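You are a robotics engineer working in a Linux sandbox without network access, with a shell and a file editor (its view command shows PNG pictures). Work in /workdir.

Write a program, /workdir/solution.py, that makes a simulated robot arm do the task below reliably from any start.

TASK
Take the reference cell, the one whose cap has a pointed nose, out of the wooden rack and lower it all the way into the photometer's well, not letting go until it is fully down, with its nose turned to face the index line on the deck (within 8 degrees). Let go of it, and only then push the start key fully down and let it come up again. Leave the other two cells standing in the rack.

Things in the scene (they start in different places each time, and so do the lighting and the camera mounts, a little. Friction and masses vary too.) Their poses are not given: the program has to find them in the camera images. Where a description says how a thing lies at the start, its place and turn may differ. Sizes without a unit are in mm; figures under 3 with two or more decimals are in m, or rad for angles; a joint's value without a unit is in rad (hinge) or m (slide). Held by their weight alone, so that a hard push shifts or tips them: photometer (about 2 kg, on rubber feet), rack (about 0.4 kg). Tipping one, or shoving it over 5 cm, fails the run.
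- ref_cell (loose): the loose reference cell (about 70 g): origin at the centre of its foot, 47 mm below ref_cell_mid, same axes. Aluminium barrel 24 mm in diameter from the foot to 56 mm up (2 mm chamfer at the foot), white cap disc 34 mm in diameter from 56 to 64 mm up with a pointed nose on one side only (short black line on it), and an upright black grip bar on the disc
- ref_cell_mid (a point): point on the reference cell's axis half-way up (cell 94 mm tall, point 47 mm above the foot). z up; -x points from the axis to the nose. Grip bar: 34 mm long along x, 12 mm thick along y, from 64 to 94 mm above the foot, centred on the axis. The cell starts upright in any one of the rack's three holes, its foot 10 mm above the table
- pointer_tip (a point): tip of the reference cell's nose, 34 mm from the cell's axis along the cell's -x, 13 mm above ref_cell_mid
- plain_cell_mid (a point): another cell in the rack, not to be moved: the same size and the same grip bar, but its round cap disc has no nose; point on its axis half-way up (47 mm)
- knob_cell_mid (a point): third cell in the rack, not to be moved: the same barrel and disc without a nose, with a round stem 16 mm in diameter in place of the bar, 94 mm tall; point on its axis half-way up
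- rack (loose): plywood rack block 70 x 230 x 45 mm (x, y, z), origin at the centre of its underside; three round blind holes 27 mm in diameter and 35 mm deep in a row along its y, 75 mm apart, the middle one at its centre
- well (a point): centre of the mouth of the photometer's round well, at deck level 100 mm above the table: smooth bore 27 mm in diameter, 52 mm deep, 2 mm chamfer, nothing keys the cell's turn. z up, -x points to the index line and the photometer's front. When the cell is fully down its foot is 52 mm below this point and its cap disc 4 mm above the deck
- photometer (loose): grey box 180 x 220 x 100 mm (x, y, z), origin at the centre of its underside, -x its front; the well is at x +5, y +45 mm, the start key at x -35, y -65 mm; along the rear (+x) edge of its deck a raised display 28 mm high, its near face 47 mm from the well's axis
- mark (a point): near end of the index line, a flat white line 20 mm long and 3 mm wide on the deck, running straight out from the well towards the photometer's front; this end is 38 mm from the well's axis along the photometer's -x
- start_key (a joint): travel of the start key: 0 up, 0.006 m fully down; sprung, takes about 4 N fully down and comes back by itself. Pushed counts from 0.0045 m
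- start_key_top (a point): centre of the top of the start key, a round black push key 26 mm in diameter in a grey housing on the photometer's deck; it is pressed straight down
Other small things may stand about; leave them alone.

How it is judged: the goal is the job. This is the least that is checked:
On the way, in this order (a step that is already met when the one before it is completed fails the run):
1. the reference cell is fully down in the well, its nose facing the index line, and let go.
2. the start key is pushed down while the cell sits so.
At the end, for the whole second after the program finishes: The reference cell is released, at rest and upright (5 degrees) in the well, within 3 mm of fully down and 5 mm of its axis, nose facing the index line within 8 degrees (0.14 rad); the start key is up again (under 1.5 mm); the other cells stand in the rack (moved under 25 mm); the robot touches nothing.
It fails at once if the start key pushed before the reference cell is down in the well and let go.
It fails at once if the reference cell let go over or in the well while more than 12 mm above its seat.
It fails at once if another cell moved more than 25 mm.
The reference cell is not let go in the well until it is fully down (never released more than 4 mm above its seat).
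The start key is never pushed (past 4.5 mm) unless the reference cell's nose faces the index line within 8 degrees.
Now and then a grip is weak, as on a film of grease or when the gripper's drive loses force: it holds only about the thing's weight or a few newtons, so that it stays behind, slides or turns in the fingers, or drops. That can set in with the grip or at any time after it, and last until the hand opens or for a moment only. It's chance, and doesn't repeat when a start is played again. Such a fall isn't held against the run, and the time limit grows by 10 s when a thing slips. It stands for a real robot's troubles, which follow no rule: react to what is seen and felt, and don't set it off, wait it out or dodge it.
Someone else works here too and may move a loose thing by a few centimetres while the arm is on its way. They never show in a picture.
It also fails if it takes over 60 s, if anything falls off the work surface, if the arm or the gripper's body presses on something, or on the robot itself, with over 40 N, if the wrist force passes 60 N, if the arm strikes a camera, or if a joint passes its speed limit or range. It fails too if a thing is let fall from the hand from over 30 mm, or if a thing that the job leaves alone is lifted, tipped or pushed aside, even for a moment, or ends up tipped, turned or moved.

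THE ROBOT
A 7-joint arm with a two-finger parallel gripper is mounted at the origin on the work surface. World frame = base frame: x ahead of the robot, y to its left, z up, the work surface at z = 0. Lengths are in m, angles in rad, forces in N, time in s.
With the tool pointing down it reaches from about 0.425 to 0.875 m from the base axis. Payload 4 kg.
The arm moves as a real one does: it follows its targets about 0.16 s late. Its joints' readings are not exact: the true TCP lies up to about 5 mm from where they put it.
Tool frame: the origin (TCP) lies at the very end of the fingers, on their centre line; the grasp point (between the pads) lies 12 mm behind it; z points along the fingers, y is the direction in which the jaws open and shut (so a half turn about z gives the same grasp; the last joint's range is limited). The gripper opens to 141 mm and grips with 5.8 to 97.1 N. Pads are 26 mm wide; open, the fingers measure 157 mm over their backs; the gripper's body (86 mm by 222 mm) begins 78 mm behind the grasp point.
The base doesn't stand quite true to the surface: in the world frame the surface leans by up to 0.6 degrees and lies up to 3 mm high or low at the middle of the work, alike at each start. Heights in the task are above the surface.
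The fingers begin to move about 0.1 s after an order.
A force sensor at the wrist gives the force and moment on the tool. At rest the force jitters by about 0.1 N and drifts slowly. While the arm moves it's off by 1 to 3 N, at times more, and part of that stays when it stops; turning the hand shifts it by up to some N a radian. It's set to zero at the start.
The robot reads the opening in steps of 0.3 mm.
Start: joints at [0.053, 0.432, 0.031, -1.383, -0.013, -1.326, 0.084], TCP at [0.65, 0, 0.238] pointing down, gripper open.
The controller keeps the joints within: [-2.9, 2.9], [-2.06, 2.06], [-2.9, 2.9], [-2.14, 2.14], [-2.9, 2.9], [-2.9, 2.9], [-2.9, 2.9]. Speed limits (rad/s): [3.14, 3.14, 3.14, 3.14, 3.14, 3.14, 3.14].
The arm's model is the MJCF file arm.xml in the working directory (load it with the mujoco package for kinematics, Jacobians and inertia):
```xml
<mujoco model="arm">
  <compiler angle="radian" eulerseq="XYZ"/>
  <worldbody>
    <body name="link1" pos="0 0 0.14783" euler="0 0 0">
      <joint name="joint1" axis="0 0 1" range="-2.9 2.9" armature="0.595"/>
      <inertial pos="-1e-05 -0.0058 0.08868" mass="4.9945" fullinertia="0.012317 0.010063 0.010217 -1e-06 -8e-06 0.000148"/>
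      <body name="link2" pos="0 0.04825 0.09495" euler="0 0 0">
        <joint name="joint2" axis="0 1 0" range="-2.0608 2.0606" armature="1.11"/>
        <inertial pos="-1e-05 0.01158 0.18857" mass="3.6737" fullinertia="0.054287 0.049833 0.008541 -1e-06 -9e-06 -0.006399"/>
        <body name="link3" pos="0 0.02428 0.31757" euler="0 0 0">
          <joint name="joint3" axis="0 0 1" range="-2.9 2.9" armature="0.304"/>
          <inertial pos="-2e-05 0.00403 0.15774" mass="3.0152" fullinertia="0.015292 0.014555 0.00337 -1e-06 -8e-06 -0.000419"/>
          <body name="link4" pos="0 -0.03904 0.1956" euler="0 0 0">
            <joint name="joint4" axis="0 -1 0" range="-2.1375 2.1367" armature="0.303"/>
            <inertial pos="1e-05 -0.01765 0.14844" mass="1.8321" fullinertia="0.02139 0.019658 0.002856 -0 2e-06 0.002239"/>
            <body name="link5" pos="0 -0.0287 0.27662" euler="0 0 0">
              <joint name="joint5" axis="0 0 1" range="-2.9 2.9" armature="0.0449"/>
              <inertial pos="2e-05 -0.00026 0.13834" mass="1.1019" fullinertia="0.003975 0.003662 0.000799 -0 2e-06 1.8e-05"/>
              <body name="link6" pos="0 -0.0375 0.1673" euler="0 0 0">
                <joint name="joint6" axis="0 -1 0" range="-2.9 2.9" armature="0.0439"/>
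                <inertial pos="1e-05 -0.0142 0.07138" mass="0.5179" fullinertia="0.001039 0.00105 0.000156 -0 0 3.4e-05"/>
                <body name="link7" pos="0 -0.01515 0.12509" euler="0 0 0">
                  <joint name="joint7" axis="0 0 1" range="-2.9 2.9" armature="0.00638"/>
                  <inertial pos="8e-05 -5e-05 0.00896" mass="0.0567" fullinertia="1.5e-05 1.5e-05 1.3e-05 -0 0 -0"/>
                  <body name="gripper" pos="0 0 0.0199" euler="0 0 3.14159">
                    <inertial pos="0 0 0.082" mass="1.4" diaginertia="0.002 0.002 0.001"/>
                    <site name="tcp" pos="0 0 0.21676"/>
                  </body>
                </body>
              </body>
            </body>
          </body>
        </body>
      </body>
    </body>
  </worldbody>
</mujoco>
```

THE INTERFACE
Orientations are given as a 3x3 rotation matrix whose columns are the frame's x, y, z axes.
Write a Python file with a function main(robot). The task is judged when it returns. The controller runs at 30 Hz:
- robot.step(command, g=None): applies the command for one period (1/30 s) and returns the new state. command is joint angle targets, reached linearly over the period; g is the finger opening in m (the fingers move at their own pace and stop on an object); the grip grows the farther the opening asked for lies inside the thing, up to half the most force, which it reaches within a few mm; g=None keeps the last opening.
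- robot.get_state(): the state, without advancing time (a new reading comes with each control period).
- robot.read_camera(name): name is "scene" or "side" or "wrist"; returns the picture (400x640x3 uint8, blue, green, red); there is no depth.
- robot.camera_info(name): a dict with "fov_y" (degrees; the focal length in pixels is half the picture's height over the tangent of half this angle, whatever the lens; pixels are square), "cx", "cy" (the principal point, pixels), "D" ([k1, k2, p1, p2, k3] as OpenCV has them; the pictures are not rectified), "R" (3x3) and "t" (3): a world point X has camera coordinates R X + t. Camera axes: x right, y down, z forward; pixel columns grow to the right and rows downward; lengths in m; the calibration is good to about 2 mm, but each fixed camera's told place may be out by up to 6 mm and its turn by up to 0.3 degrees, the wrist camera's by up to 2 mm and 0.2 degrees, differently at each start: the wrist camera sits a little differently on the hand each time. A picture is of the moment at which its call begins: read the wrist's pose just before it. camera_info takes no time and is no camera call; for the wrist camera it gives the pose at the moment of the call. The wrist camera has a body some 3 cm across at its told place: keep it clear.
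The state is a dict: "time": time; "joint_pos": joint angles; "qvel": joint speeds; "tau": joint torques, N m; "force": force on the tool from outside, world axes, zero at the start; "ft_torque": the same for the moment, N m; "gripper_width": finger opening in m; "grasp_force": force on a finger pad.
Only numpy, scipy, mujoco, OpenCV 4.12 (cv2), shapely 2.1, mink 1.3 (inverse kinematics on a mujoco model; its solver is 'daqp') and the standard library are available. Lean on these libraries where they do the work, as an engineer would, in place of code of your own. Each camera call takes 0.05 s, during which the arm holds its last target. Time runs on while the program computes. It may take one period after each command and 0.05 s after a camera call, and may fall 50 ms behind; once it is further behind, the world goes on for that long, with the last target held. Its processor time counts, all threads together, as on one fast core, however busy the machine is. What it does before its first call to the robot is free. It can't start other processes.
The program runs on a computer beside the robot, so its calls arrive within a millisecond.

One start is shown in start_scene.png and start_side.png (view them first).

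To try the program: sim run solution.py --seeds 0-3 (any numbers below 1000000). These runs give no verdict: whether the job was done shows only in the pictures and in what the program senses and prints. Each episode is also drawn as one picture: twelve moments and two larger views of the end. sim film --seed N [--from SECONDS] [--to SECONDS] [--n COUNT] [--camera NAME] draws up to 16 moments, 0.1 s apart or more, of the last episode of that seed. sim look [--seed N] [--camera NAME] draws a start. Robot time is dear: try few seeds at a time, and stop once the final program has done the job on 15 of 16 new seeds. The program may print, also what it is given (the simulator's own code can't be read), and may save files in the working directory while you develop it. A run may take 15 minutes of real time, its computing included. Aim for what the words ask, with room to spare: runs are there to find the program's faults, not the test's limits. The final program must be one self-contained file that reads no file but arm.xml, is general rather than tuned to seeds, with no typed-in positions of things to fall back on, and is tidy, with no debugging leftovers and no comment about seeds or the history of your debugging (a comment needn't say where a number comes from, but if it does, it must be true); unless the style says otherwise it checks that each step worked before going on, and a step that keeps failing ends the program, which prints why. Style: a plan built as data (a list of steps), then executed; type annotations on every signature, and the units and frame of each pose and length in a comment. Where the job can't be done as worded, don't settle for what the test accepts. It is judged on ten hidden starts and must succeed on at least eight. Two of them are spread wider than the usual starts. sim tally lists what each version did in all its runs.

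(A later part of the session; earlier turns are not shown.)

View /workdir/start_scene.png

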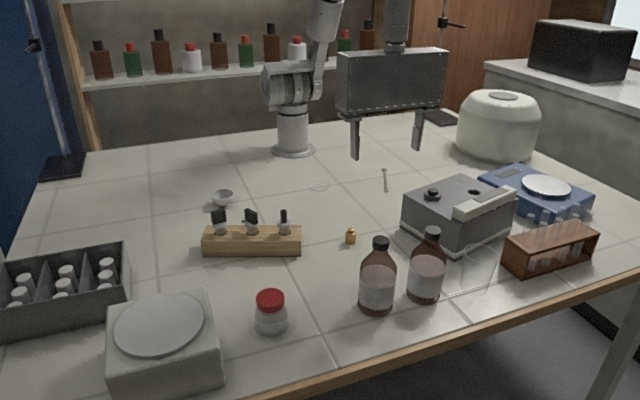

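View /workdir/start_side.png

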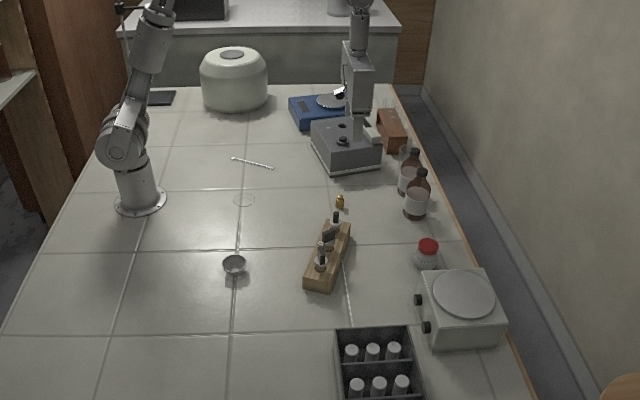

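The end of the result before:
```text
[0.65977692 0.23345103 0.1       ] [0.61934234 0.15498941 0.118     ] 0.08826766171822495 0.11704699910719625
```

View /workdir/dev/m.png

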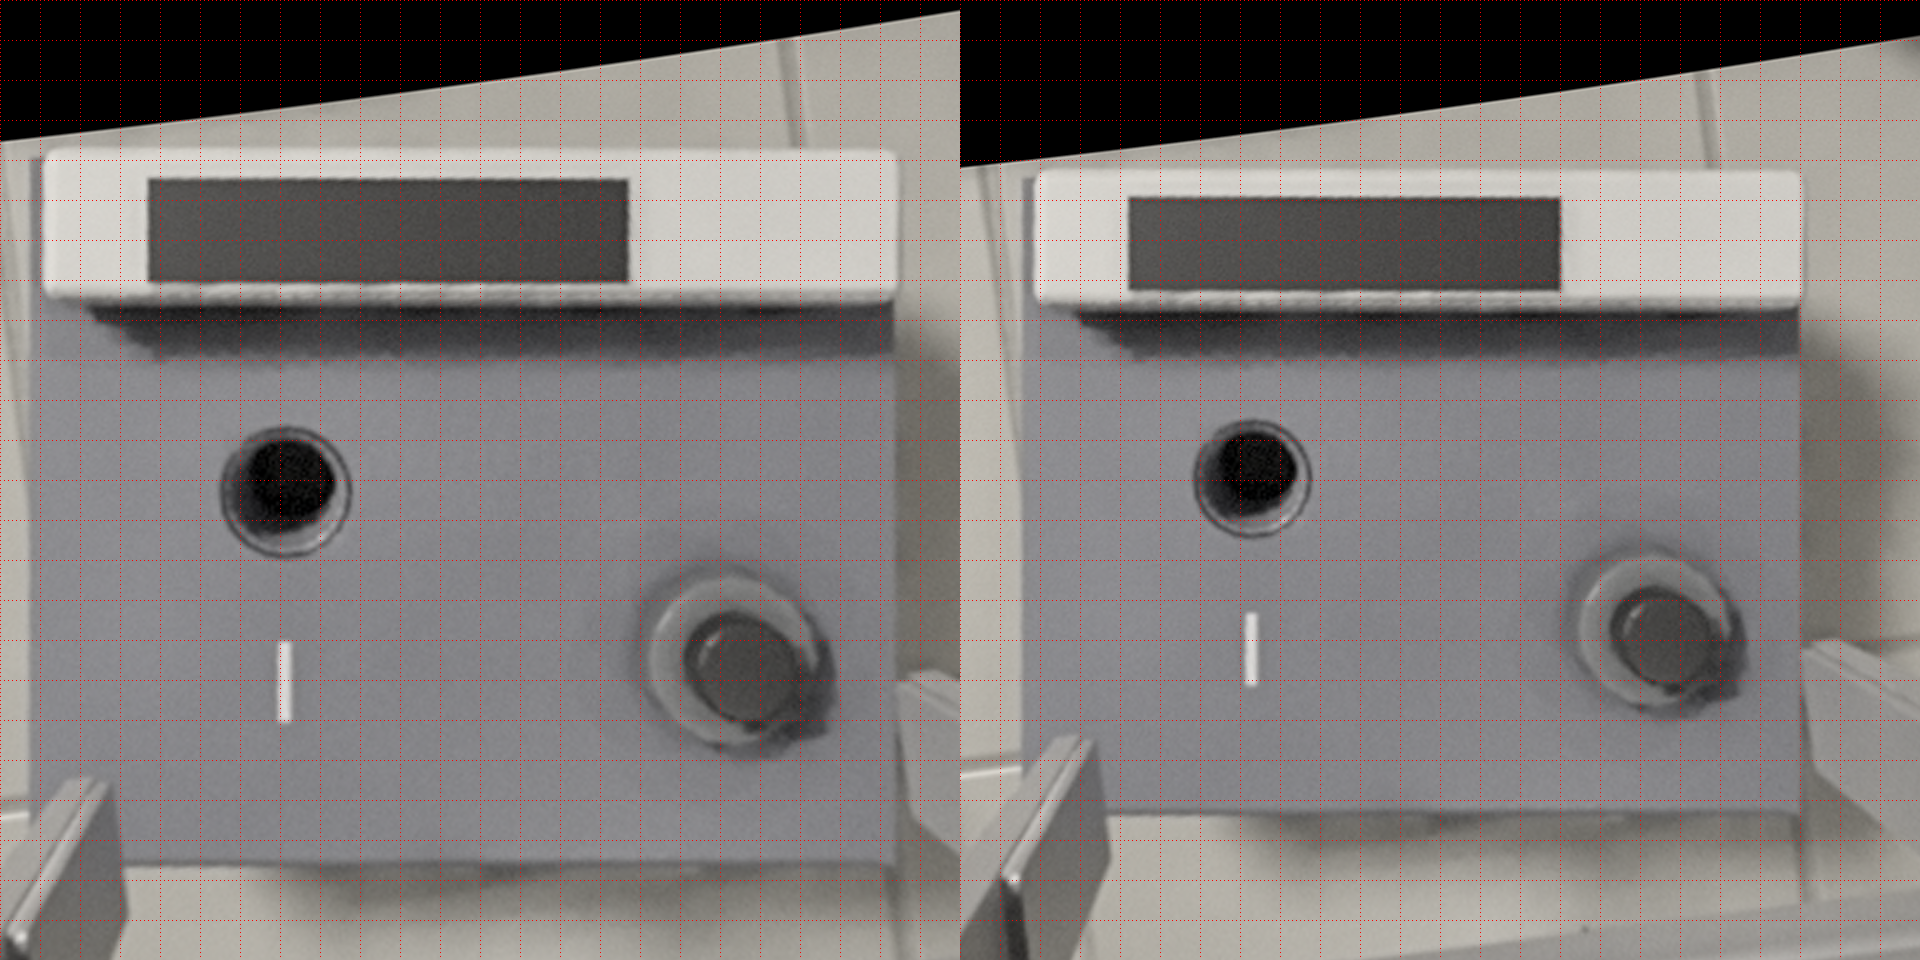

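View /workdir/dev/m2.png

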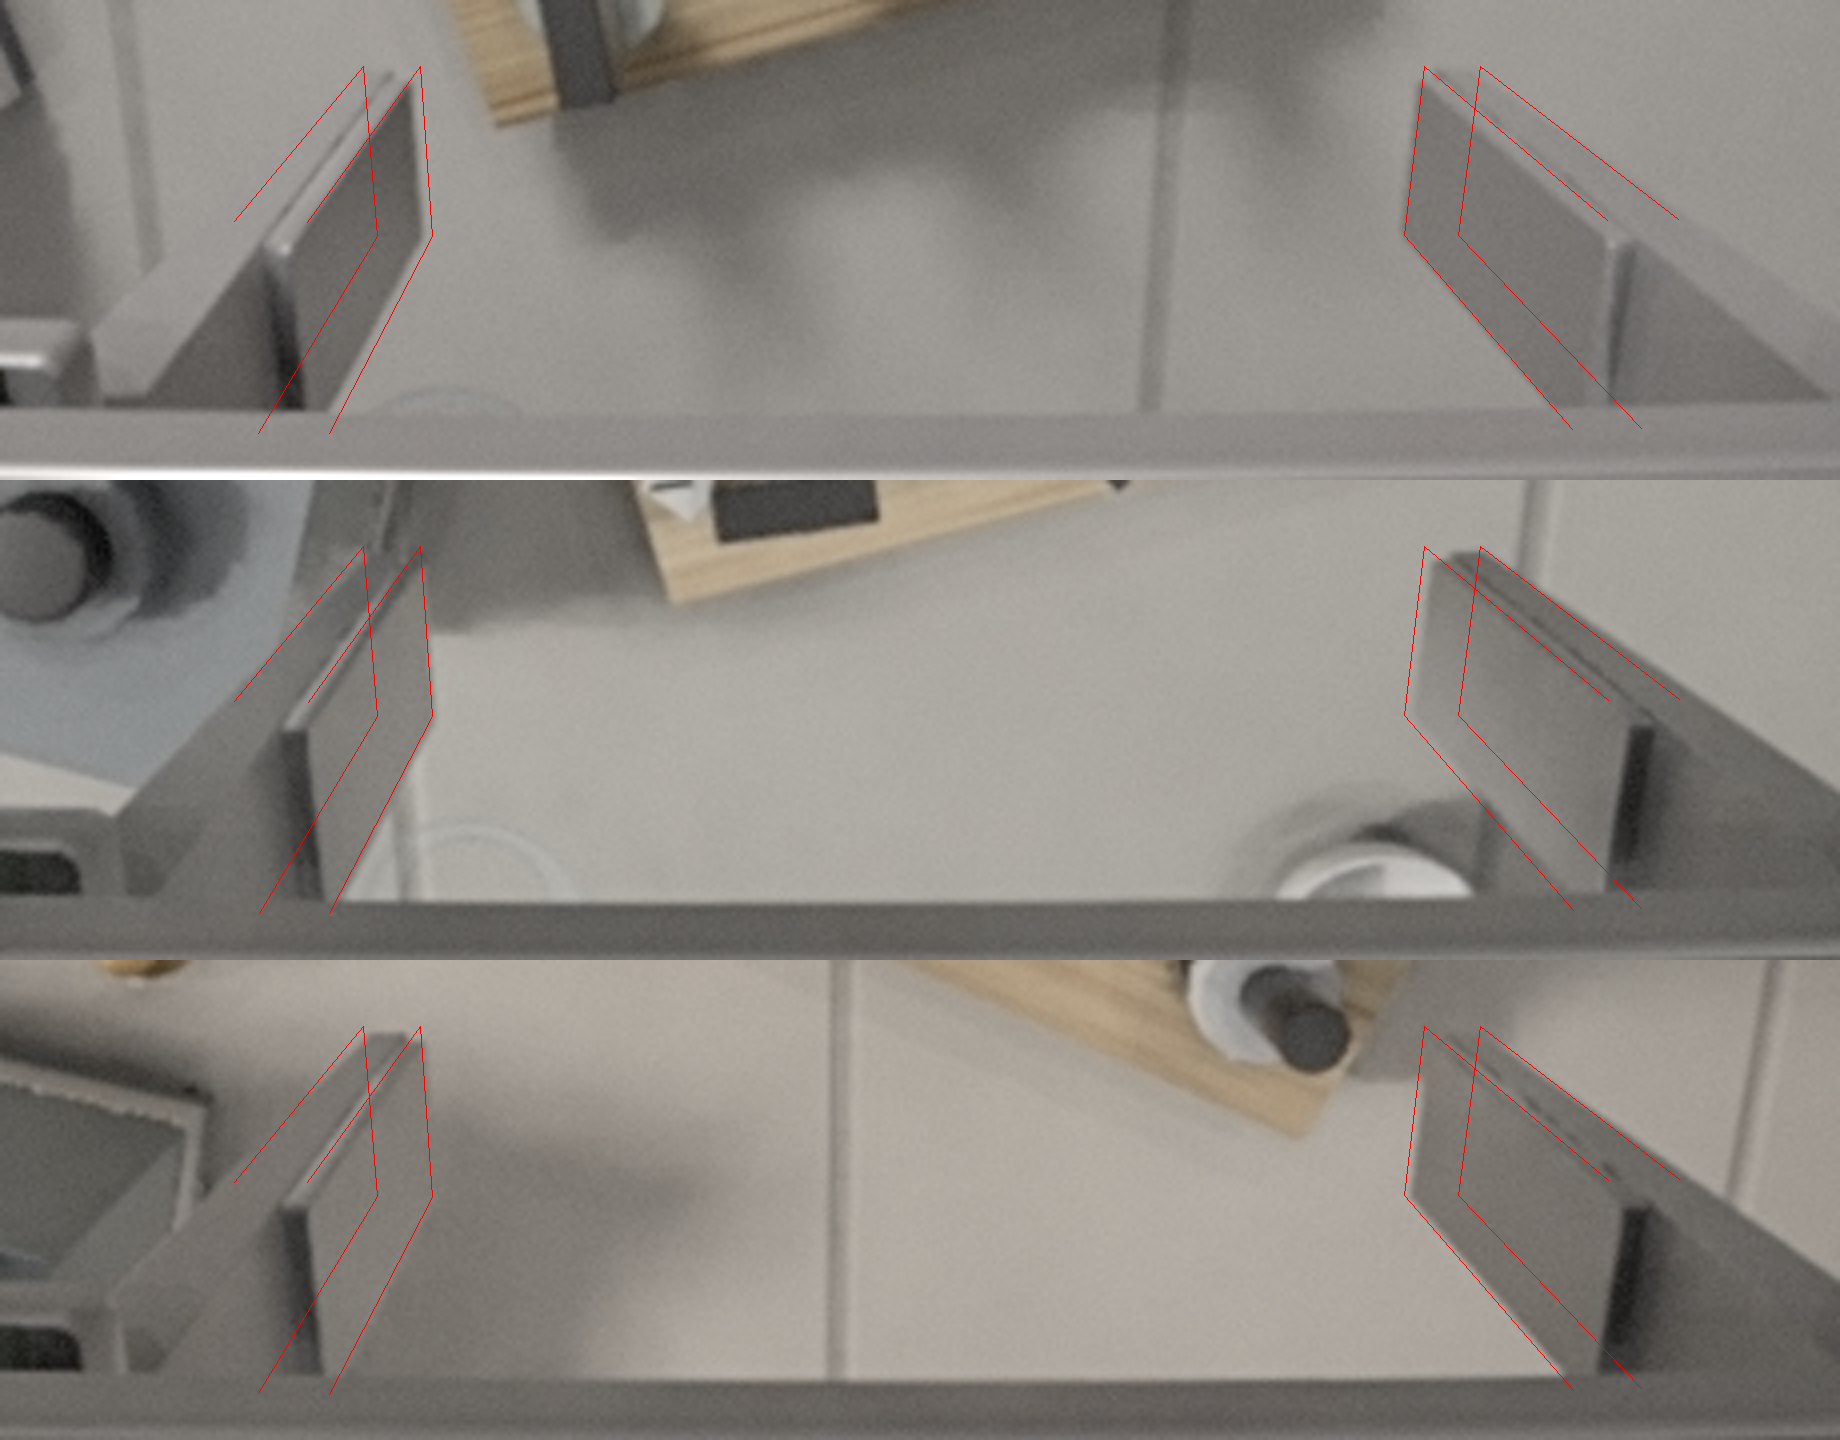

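```bash
cd /workdir; cat > dev/p1.py <<'E'
"""Put the reference cell into the photometer's well, nose to the index line, and push the start key.

Conventions: lengths are in m, angles in rad, forces in N and times in s. A pose is a 4x4 matrix that takes
a thing's own frame to the world (robot base) frame, unless its comment names another frame. Everything is
measured with the wrist camera, by fitting edge models of the things to its pictures.
"""
from __future__ import annotations

from dataclasses import dataclass, field
from typing import Any, Callable, Iterable, Sequence

import cv2
import mink
import mujoco
import numpy as np
from scipy.ndimage import map_coordinates
from scipy.optimize import least_squares
from scipy.spatial import ConvexHull
from scipy.spatial.transform import Rotation

Array = np.ndarray
cv2.setNumThreads(1)

# Reference cell; heights are above its foot (m).
BARREL_RADIUS, DISC_RADIUS, NOSE_REACH = 0.012, 0.017, 0.034
DISC_BOTTOM, DISC_TOP, CELL_TOP = 0.056, 0.064, 0.094
BAR_LENGTH, BAR_THICKNESS = 0.034, 0.012
# Rack frame (m): the three places where a cell's foot stands, and the height of the top face.
RACK_SEATS = np.array([[0.0, y, 0.010] for y in (-0.075, 0.0, 0.075)])
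RACK_TOP = 0.045
# Photometer frame (m): the cell's foot when fully down, the heights of deck and display, the key's top.
WELL_SEAT = np.array([0.005, 0.045, 0.048])
DECK, DISPLAY_TOP = 0.100, 0.128
KEY_TOP = np.array([-0.035, -0.065, 0.122])


class StepFailed(Exception):
    """A step's own check showed that it did not work."""


# ---------------------------------------------------------------- geometry

def pose_at(position: Sequence[float], yaw: float = 0.0) -> Array:
    """Upright pose at `position` (m), turned by `yaw` (rad) about z."""
    c, s = np.cos(yaw), np.sin(yaw)
    return np.array([[c, -s, 0, position[0]], [s, c, 0, position[1]], [0, 0, 1, position[2]], [0, 0, 0, 1.0]])


def nudged(pose: Array, delta: Array) -> Array:
    """`pose` shifted by delta[:3] (m) and turned by the rotation vector delta[3:] (rad), both in its own frame."""
    step = np.eye(4)
    step[:3, :3], step[:3, 3] = cv2.Rodrigues(np.asarray(delta[3:], float))[0], delta[:3]
    return pose @ step


def transform(pose: Array, points: Array) -> Array:
    """Points (m) in the frame of `pose`, expressed in its parent frame."""
    return np.asarray(points) @ pose[:3, :3].T + pose[:3, 3]


def yaw_of(pose: Array) -> float:
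    """Heading (rad) of the pose's x axis about z."""
    return float(np.arctan2(pose[1, 0], pose[0, 0]))


def wrap(angle: float) -> float:
    """`angle` (rad) brought into [-pi, pi)."""
    return (angle + np.pi) % (2 * np.pi) - np.pi


def rectangle(x0: float, x1: float, y0: float, y1: float) -> Array:
    """Anticlockwise corners (m) of an axis-aligned rectangle."""
    return np.array([[x0, y0], [x1, y0], [x1, y1], [x0, y1]])


def circle(radius: float, centre: Sequence[float] = (0.0, 0.0)) -> Array:
    """Anticlockwise corners (m) of a polygon that stands in for a circle."""
    angles = np.linspace(0, 2 * np.pi, 32, endpoint=False)
    return radius * np.c_[np.cos(angles), np.sin(angles)] + centre[:2]


def prism(polygon: Array, z0: float, z1: float) -> Array:
    """Corners (m) of `polygon` extruded from height z0 to z1."""
    return np.array([[x, y, z] for z in (z0, z1) for x, y in polygon])


# ---------------------------------------------------------------- edge models

DARK, EITHER, LIGHT = 1, 0, -1  # what lies inside an outline, compared with what lies outside


def outline(polygon: Array, z: float, inside: int, spacing: float) -> Array:
    """Edge samples `spacing` (m) apart round a level polygon at height `z` (m).

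    Each row holds a point (m), the unit tangent there and the shade of the inside.
    """
    rows = []
    for start, end in zip(polygon, np.roll(polygon, -1, axis=0)):
        length = np.linalg.norm(end - start)
        count = max(1, round(length / spacing))
        for share in (np.arange(count) + 0.5) / count:
            rows.append([*(start + share * (end - start)), z, *((end - start) / length), 0.0, inside])
    return np.array(rows)


class Model:
    """Edge samples of a thing, and the convex solids that can hide them, in the thing's frame (m)."""

    def __init__(self, edges: Iterable[Array], solids: Iterable[Array] = ()) -> None:
        rows = np.vstack(list(edges))
        self.points, self.tangents, self.shades = rows[:, :3], rows[:, 3:6], rows[:, 6]
        self.solids = [np.unique(ConvexHull(corners).equations.round(7), axis=0) for corners in solids]

    def unhidden(self, eye: Array) -> Array:
        """Which samples have a free line of sight to `eye` (m, thing's frame)."""
        free = np.ones(len(self.points), bool)
        for planes in self.solids:
            clearance = self.points @ planes[:, :3].T + planes[:, 3] + 0.0004
            rate = (eye - self.points) @ planes[:, :3].T + 1e-12
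            crossing = -clearance / rate
            enter = np.where(rate < 0, crossing, 0.0).max(axis=1)
            leave = np.where(rate > 0, crossing, 1.0).min(axis=1)
            free &= enter >= leave
        return free


BAR = rectangle(-BAR_LENGTH / 2, BAR_LENGTH / 2, -BAR_THICKNESS / 2, BAR_THICKNESS / 2)
NOSE = np.array([[-NOSE_REACH, 0.0], [-0.024, -0.010], [-0.014, 0.0], [-0.024, 0.010]])
CAP_SOLIDS = [prism(BAR, DISC_TOP - 0.002, CELL_TOP), prism(circle(DISC_RADIUS), DISC_BOTTOM, DISC_TOP + 0.001)]
CAP_EDGES = [outline(circle(DISC_RADIUS), DISC_TOP, EITHER, 0.003),
             outline(BAR, DISC_TOP, DARK, 0.002), outline(BAR, CELL_TOP, DARK, 0.002)]
NOSE_EDGES = [outline(NOSE, DISC_TOP, EITHER, 0.002)]
BAR_CELL = Model(CAP_EDGES, CAP_SOLIDS[:1])
REF_CELL = Model(CAP_EDGES + NOSE_EDGES, CAP_SOLIDS[:1])
RACK = Model([outline(rectangle(-0.035, 0.035, -0.115, 0.115), RACK_TOP, EITHER, 0.006)]
             + [outline(circle(DISC_RADIUS, seat)[::2], seat[2] + DISC_TOP, EITHER, 0.006) for seat in RACK_SEATS])
DISPLAY = rectangle(0.052, 0.086, -0.098, 0.098)
PHOTOMETER = Model([outline(rectangle(-0.090, 0.090, -0.110, 0.110), DECK, EITHER, 0.010),
                    outline(DISPLAY, DISPLAY_TOP, LIGHT, 0.010),
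                    outline(rectangle(0.056, 0.080, -0.035, 0.075), DISPLAY_TOP, DARK, 0.005),
                    outline(rectangle(-0.053, -0.033, 0.0435, 0.0465), DECK, LIGHT, 0.002),
                    outline(circle(0.0165, WELL_SEAT), DECK, DARK, 0.003),
                    outline(circle(0.013, KEY_TOP), KEY_TOP[2], DARK, 0.003)],
                   [prism(DISPLAY, DECK, DISPLAY_TOP)])


# ---------------------------------------------------------------- vision

class View:
    """One wrist-camera picture, with its calibration and the part of it that the hand hides."""

    def __init__(self, image: Array, info: dict[str, Any], tool: Array, opening: float) -> None:
        """`tool` is the TCP's pose and `opening` the fingers' (m) when the picture was taken."""
        self.tool = tool
        self.rotation, self.shift = np.array(info["R"]), np.array(info["t"])  # world to camera
        self.eye = -self.rotation.T @ self.shift  # m, world
        focal = image.shape[0] / 2 / np.tan(np.radians(info["fov_y"]) / 2)
        self.matrix = np.array([[focal, 0, info["cx"]], [0, focal, info["cy"]], [0, 0, 1]])
        self.distortion = np.array(info["D"], float)
        self.image = image
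        self.clear = np.zeros(image.shape[:2], np.uint8)
        self.clear[4:-4, 4:-4] = 1
        for corners in hand_solids(opening):
            hull = cv2.convexHull(self.project(transform(tool, corners)).round().astype(np.int32))
            cv2.fillConvexPoly(self.clear, hull, 0)
        blue, green, red = cv2.split(cv2.GaussianBlur(image.astype(np.float32), (0, 0), 0.7))
        self.grey = (blue + green + red) / (3 * cv2.mean(green, self.clear)[0])  # 1 is the picture's mean
        self.warmth = (red - blue) / (red + blue + 30)  # about 0.2 on plywood, 0 on grey

    def project(self, points: Array) -> Array:
        """Pixels (column, row) of world points (m)."""
        local = points @ self.rotation.T + self.shift
        flat = local[..., :2] / np.maximum(local[..., 2:], 0.01)
        r2 = np.minimum((flat ** 2).sum(axis=-1, keepdims=True), 2.0)
        k1, k2, p1, p2, k3 = self.distortion
        skew = 2 * flat * (flat @ [p2, p1])[..., None] + r2 * [p2, p1]
        return (flat * (1 + r2 * (k1 + r2 * (k2 + r2 * k3))) + skew) * self.matrix[0, 0] + self.matrix[:2, 2]

    @staticmethod
    def sample(channel: Array, pixels: Array) -> Array:
        """Values of `channel` at sub-pixel places (column, row); zero outside the picture."""
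        return map_coordinates(channel, [pixels[..., 1], pixels[..., 0]], order=1, output=np.float32)


def hand_solids(opening: float) -> list[Array]:
    """Corners (m, tool frame) of convex solids round the parts of the hand that the camera sees."""
    solids = [prism(rectangle(0.0, 0.044, -0.111, 0.111), -0.100, -0.089)]
    for side in (-1, 1):
        inner = opening / 2 - 0.001
        tip = prism(rectangle(-0.014, 0.014, side * inner, side * (inner + 0.010)), 0.001, 0.001)
        root = prism(rectangle(-0.014, 0.015, side * inner, side * (inner + 0.020)), -0.085, -0.085)
        carriage = prism(rectangle(0.0, 0.024, side * inner, side * 0.135), -0.100, -0.084)
        solids += [np.vstack([tip, root]), carriage]
    return solids


@dataclass
class Fit:
    """A model's pose in a picture; `support` is the share of its visible edge samples that lie on edges."""
    pose: Array
    support: float
    seen: int


def edge_directions(view: View, grid: Array) -> Array:
    """Edge directions on a level `grid` of world points (m), as doubled-angle vectors up to 1 long."""
    pixels = view.project(grid).astype(np.float32)
    along, across, energy = 0.0, 0.0, 0.03 ** 2
    for channel, gain in ((view.grey, 1.0), (view.warmth, 2.0)):
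        top_view = cv2.remap(channel, pixels, None, cv2.INTER_LINEAR)
        gx, gy = (cv2.Sobel(top_view, cv2.CV_32F, *order, scale=gain / 8) for order in ((1, 0), (0, 1)))
        along, across, energy = along + gy * gy - gx * gx, across - 2 * gx * gy, energy + gx * gx + gy * gy
    clear = cv2.erode(cv2.remap(view.clear, pixels, None, cv2.INTER_NEAREST), None)
    return cv2.GaussianBlur(np.dstack([along, across]) * (clear / energy)[..., None], (0, 0), 0.7)


def search(view: View, model: Model, centre: Array, reach: float, yaws: Array, pitch: float, count: int) -> list[Array]:
    """The `count` likeliest upright poses within `reach` (m) of `centre` (m, world), on a grid of `pitch` (m)."""
    rim = int(np.linalg.norm(model.points[:, :2], axis=1).max() / pitch) + 2
    half = int(np.ceil(reach / pitch))
    axis = np.arange(-half - rim, half + rim + 1) * pitch
    plane = np.dstack([*np.meshgrid(axis, axis), np.zeros((len(axis),) * 2)]) + centre
    heights, layer = np.unique(model.points[:, 2], return_inverse=True)
    fields = [edge_directions(view, plane + [0, 0, z]) for z in heights]
    peaks = []
    for yaw in yaws:
        turn = pose_at((0, 0, 0), yaw)
        column, row = (transform(turn, model.points)[:, :2] / pitch + rim).round().astype(int).T
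        tx, ty, _ = transform(turn, model.tangents).T
        templates = np.zeros((len(heights), 2 * rim + 1, 2 * rim + 1, 2), np.float32)
        np.add.at(templates, (layer, row, column), np.c_[tx * tx - ty * ty, 2 * tx * ty])
        scores = sum(cv2.matchTemplate(f, t, cv2.TM_CCORR) for f, t in zip(fields, templates))
        _, best, _, place = cv2.minMaxLoc(scores)
        peaks.append((best, pose_at(centre + np.append(np.array(place) - half, 0) * pitch, yaw)))
    poses: list[Array] = []
    for _, pose in sorted(peaks, key=lambda peak: -peak[0]):
        if all(abs(wrap(yaw_of(pose) - yaw_of(other))) > 0.3 or
               np.linalg.norm(pose[:3, 3] - other[:3, 3]) > 4 * pitch for other in poses):
            poses.append(pose)
        if len(poses) == count:
            break
    return poses


def match_edges(view: View, model: Model, pose: Array, span: float) -> tuple[Array, Array, Array, Array]:
    """Look for an edge up to `span` pixels to either side of each visible sample.

    Returns the samples (m, thing's frame), their normals and the edges found (pixels), and weights from 0 to 1.
    """
    pixels = view.project(transform(pose, model.points))
    visible = model.unhidden(transform(np.linalg.inv(pose), view.eye)) & (view.sample(view.clear, pixels) > 0.99)
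    points, pixels, shades = model.points[visible], pixels[visible], model.shades[visible, None]
    ahead = view.project(transform(pose, points + 0.001 * model.tangents[visible])) - pixels
    normals = ahead[:, ::-1] * [-1, 1] / np.linalg.norm(ahead, axis=1, keepdims=True)
    offsets = np.arange(-span - 0.5, span + 0.6, 0.25)
    rays = pixels[:, None] + offsets[:, None] * normals[:, None]
    grey, warmth = (view.sample(channel, rays) for channel in (view.grey, view.warmth))
    grey, warmth, offsets = grey[:, 4:] - grey[:, :-4], warmth[:, 4:] - warmth[:, :-4], offsets[2:-2]
    strength = np.where(shades == EITHER, np.hypot(grey, 2 * warmth), shades * grey)
    is_peak = (strength > np.roll(strength, 1, axis=1)) & (strength >= np.roll(strength, -1, axis=1))
    is_peak[:, [0, -1]] = False
    weights = is_peak * np.clip(strength / 0.08 - 0.15, 0, 1) * (view.sample(view.clear, rays[:, 2:-2]) > 0.99)
    best = np.argmax(weights * np.sqrt(np.abs(strength)) * np.exp(-(offsets / span) ** 2), axis=1)
    return points, normals, pixels + offsets[best, None] * normals, weights[np.arange(len(best)), best]


def refine(view: View, model: Model, guess: Array, slack: Sequence[float],
           spans: Sequence[float] = (6, 4, 2.5, 2.5)) -> Fit:
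    """Fit `model` to the picture's edges, starting from the pose `guess`.

    `slack` says how far off the guess may be along (m) and about (rad) the thing's own x, y and z; 0 fixes an axis.
    """
    scale = np.array(slack, float)
    change = np.zeros(6)
    for span in spans:
        pose = nudged(guess, change * scale)
        points, normals, edges, weights = match_edges(view, model, pose, span)
        if len(points) < 10:
            return Fit(guess, 0.0, len(points))
        misses = [((view.project(transform(nudged(guess, (change + step) * scale), points)) - edges) * normals).sum(1)
                  for step in np.vstack([np.zeros(6), 0.01 * np.eye(6)])]
        jacobian = (np.array(misses[1:]) - misses[0]).T / 0.01
        step = np.zeros(6)
        for _ in range(4):  # reweighted least squares with a Cauchy loss
            robust = weights / (1 + ((misses[0] + jacobian @ step) / (0.25 * span)) ** 2)
            weighted = jacobian.T * robust
            step = -np.linalg.solve(weighted @ jacobian + np.eye(6), weighted @ misses[0] + change)
        change += step
    on_edge = np.abs(misses[0] + jacobian @ step) < 1.0
    return Fit(nudged(guess, change * scale), float(np.mean(weights * on_edge)), len(points))
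E
cat > dev/u.py <<'E'
import cv2,numpy as np,pickle,glob,mujoco,time
np.set_printoptions(precision=4,suppress=True,linewidth=170)
_m=mujoco.MjModel.from_xml_path('/workdir/arm.xml');_d=mujoco.MjData(_m)
def fk(q):
    _d.qpos[:]=q;mujoco.mj_kinematics(_m,_d);T=np.eye(4);T[:3,3]=_d.site_xpos[0];T[:3,:3]=_d.site_xmat[0].reshape(3,3);return T
def mk(S,k): return S.View(k['im'],k['c'],fk(k['s']['joint_pos']),k['s']['gripper_width'])
def draw(S,v,items,z=2,box=None):
    im=cv2.resize(v.image,None,fx=z,fy=z,interpolation=cv2.INTER_CUBIC)
    cs,_=cv2.findContours(cv2.resize(v.clear,None,fx=z,fy=z,interpolation=0),cv2.RETR_LIST,1);cv2.drawContours(im,cs,-1,(255,128,0),1)
    for m,p in items:
        vis=m.unhidden(S.transform(np.linalg.inv(p),v.eye))
        for u in (v.project(S.transform(p,m.points[vis]))+.5)*z-.5: cv2.circle(im,(int(round(u[0])),int(round(u[1]))),1,(0,0,255),-1)
    if box is not None:
        x,y,w,h=box;im=cv2.copyMakeBorder(im,h*z,h*z,w*z,w*z,0)[int(y+h/2)*z:int(y+h/2)*z+h*z,int(x+w/2)*z:int(x+w/2)*z+w*z]
    return im
def tile(ims,n,f='/workdir/dev/m.png'):
    ims=list(ims)+[ims[0]*0]*(-len(ims)%n);cv2.imwrite(f,np.vstack([np.hstack(ims[i:i+n]) for i in range(0,len(ims),n)]))
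def ps(S,p): return f"{p[:3,3]*1000} {np.degrees(S.yaw_of(p)):.1f}"
E
cat > dev/t1.py <<'E'
from u import *
import p1 as S
ims=[];ims2=[]
for f in sorted(glob.glob('d/p*.pkl')):
    o,_=pickle.load(open(f,'rb'));v=mk(S,o[2]);it=[]
    for m,yaws,nx in ((S.PHOTOMETER,np.radians(np.arange(-180,180,5)),(5,6)),(S.RACK,np.radians(np.arange(-90,90,5)),(3,4))):
        t=time.process_time();c=S.search(v,m,np.array([.6,0,0]),.36,yaws,.004,4);t1=time.process_time()
        fits=[S.refine(v,m,p,(.01,.01,.004,0,0,.1)) for p in c];print('t',t1-t,time.process_time()-t1,[round(x.support,2) for x in fits])
        b=max(fits,key=lambda x:x.support);print(ps(S,b.pose));it.append((m,b.pose))
        for i in nx:
            w=mk(S,o[i]);t=time.process_time();c=S.search(w,m,b.pose[:3,3],.06,S.yaw_of(b.pose)+np.radians(np.arange(-15,16,3)),.003,1);x=S.refine(w,m,c[0],(.01,.01,.004,0,0,.1));print('   ',ps(S,x.pose),round(x.support,2),x.seen,round(time.process_time()-t,3))
            if i==5: ims2.append(draw(S,w,[(m,x.pose)],3,(*w.project(S.transform(x.pose,[0,0,.1])),310,230)))
    ims.append(draw(S,v,it,1))
tile(ims,3);tile(ims2,2,'m2.png')
E
cd dev; python t1.py
```

View /workdir/dev/m.png

View /workdir/dev/m2.png

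```text
t 3.61771768 0.03403283899999998 [0.61, 0.17, 0.1, 0.15]
[537.8674 204.4965  -3.549 ] 16.8
    [538.4419 204.1693  -4.4069] 15.9 0.67 134 0.294
    [537.9523 203.2624  -5.58  ] 15.9 0.48 107 0.292
t 1.177461568 0.024428129000000354 [0.34, 0.15, 0.19, 0.3]
[780.286  328.6401   4.3505] -0.0
    [822.286  268.6401   4.3505] 15.0 0.0 0 0.171
    [720.286  268.6401   4.3505] -15.0 0.0 0 0.174
t 3.510459109 0.03760870500000024 [0.14, 0.11, 0.13, 0.08]
[712.7454 310.6376  -1.846 ] -1.5
    [664.9468 278.0263   0.914 ] -3.8 0.04 243 0.304
    [656.6197 273.1632   2.2763] -8.8 0.03 192 0.299
t 1.1508684029999987 0.026150297000000933 [0.38, 0.38, 0.41, 0.16]
[842.2144 330.9889  -1.6177] 0.0
    [782.2144 270.9889  -1.6177] -15.0 0.0 0 0.175
    [782.2144 270.9889  -1.6177] -15.0 0.0 0 0.171
t 3.5033300720000007 0.03410210799999902 [0.11, 0.19, 0.08, 0.07]
[712.4254 309.5647  -3.5746] -0.3
    [682.6383 330.1997  -6.426 ] -8.1 0.06 198 0.315
    [715.5917 290.9622  -3.0246] -0.1 0.1 134 0.354
t 1.1971507519999989 0.028389486000001796 [0.59, 0.25, 0.33, 0.17]
[ 617.5572 -243.7689   -6.4043] -24.7
    [ 618.0434 -244.9941   -4.5914] -24.7 0.51 124 0.201
    [ 619.5532 -245.8541   -6.3887] -22.9 0.33 83 0.185
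t 3.610517299999998 0.03667149800000047 [0.84, 0.18, 0.3, 0.26]
[640.7345 170.2964  -0.6583] 13.1
    [628.1618 191.7591  -3.598 ] 12.9 0.7 247 0.304
    [628.1729 191.43    -4.69  ] 12.9 0.62 218 0.308
t 1.1501735249999996 0.02729828800000078 [0.53, 0.26, 0.17, 0.22]
[ 584.7657 -258.2847   -4.3442] -2.4
    [ 582.5331 -261.5268   -6.8688] -2.2 0.5 148 0.179
    [ 583.5864 -262.9327   -9.2747] -3.0 0.3 72 0.178
t 3.6294049720000032 0.035421849999998756 [0.9, 0.15, 0.13, 0.19]
[581.279  133.9438  -4.6867] -13.8
    [581.8335 133.89    -6.3588] -14.1 0.75 183 0.314
    [581.6092 133.1917  -7.5998] -14.1 0.74 162 0.325
t 1.2316485559999997 0.03442238999999958 [0.38, 0.22, 0.29, 0.27]
[645.1106 131.5157  -4.4312] -15.3
    [596.5229 157.2925  -4.7443] -14.4 0.34 88 0.202
    [645.798  110.9535  -4.5781] -8.7 0.15 82 0.194
t 3.6688719280000015 0.044777885000002016 [0.69, 0.12, 0.15, 0.14]
[641.5915 194.9586  -2.7236] -7.1
    [641.5726 195.006   -4.0978] -7.2 0.75 253 0.31
    [641.2516 194.5633  -3.8518] -7.3 0.69 202 0.3
t 1.3094398240000018 0.02771944599999898 [0.32, 0.29, 0.18, 0.23]
[703.7631 188.2914  -2.2916] -7.0
    [646.7631 233.2914  -2.2916] -22.0 0.0 8 0.193
    [645.7301 170.7959  -2.5722] -22.0 0.19 11 0.204
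```

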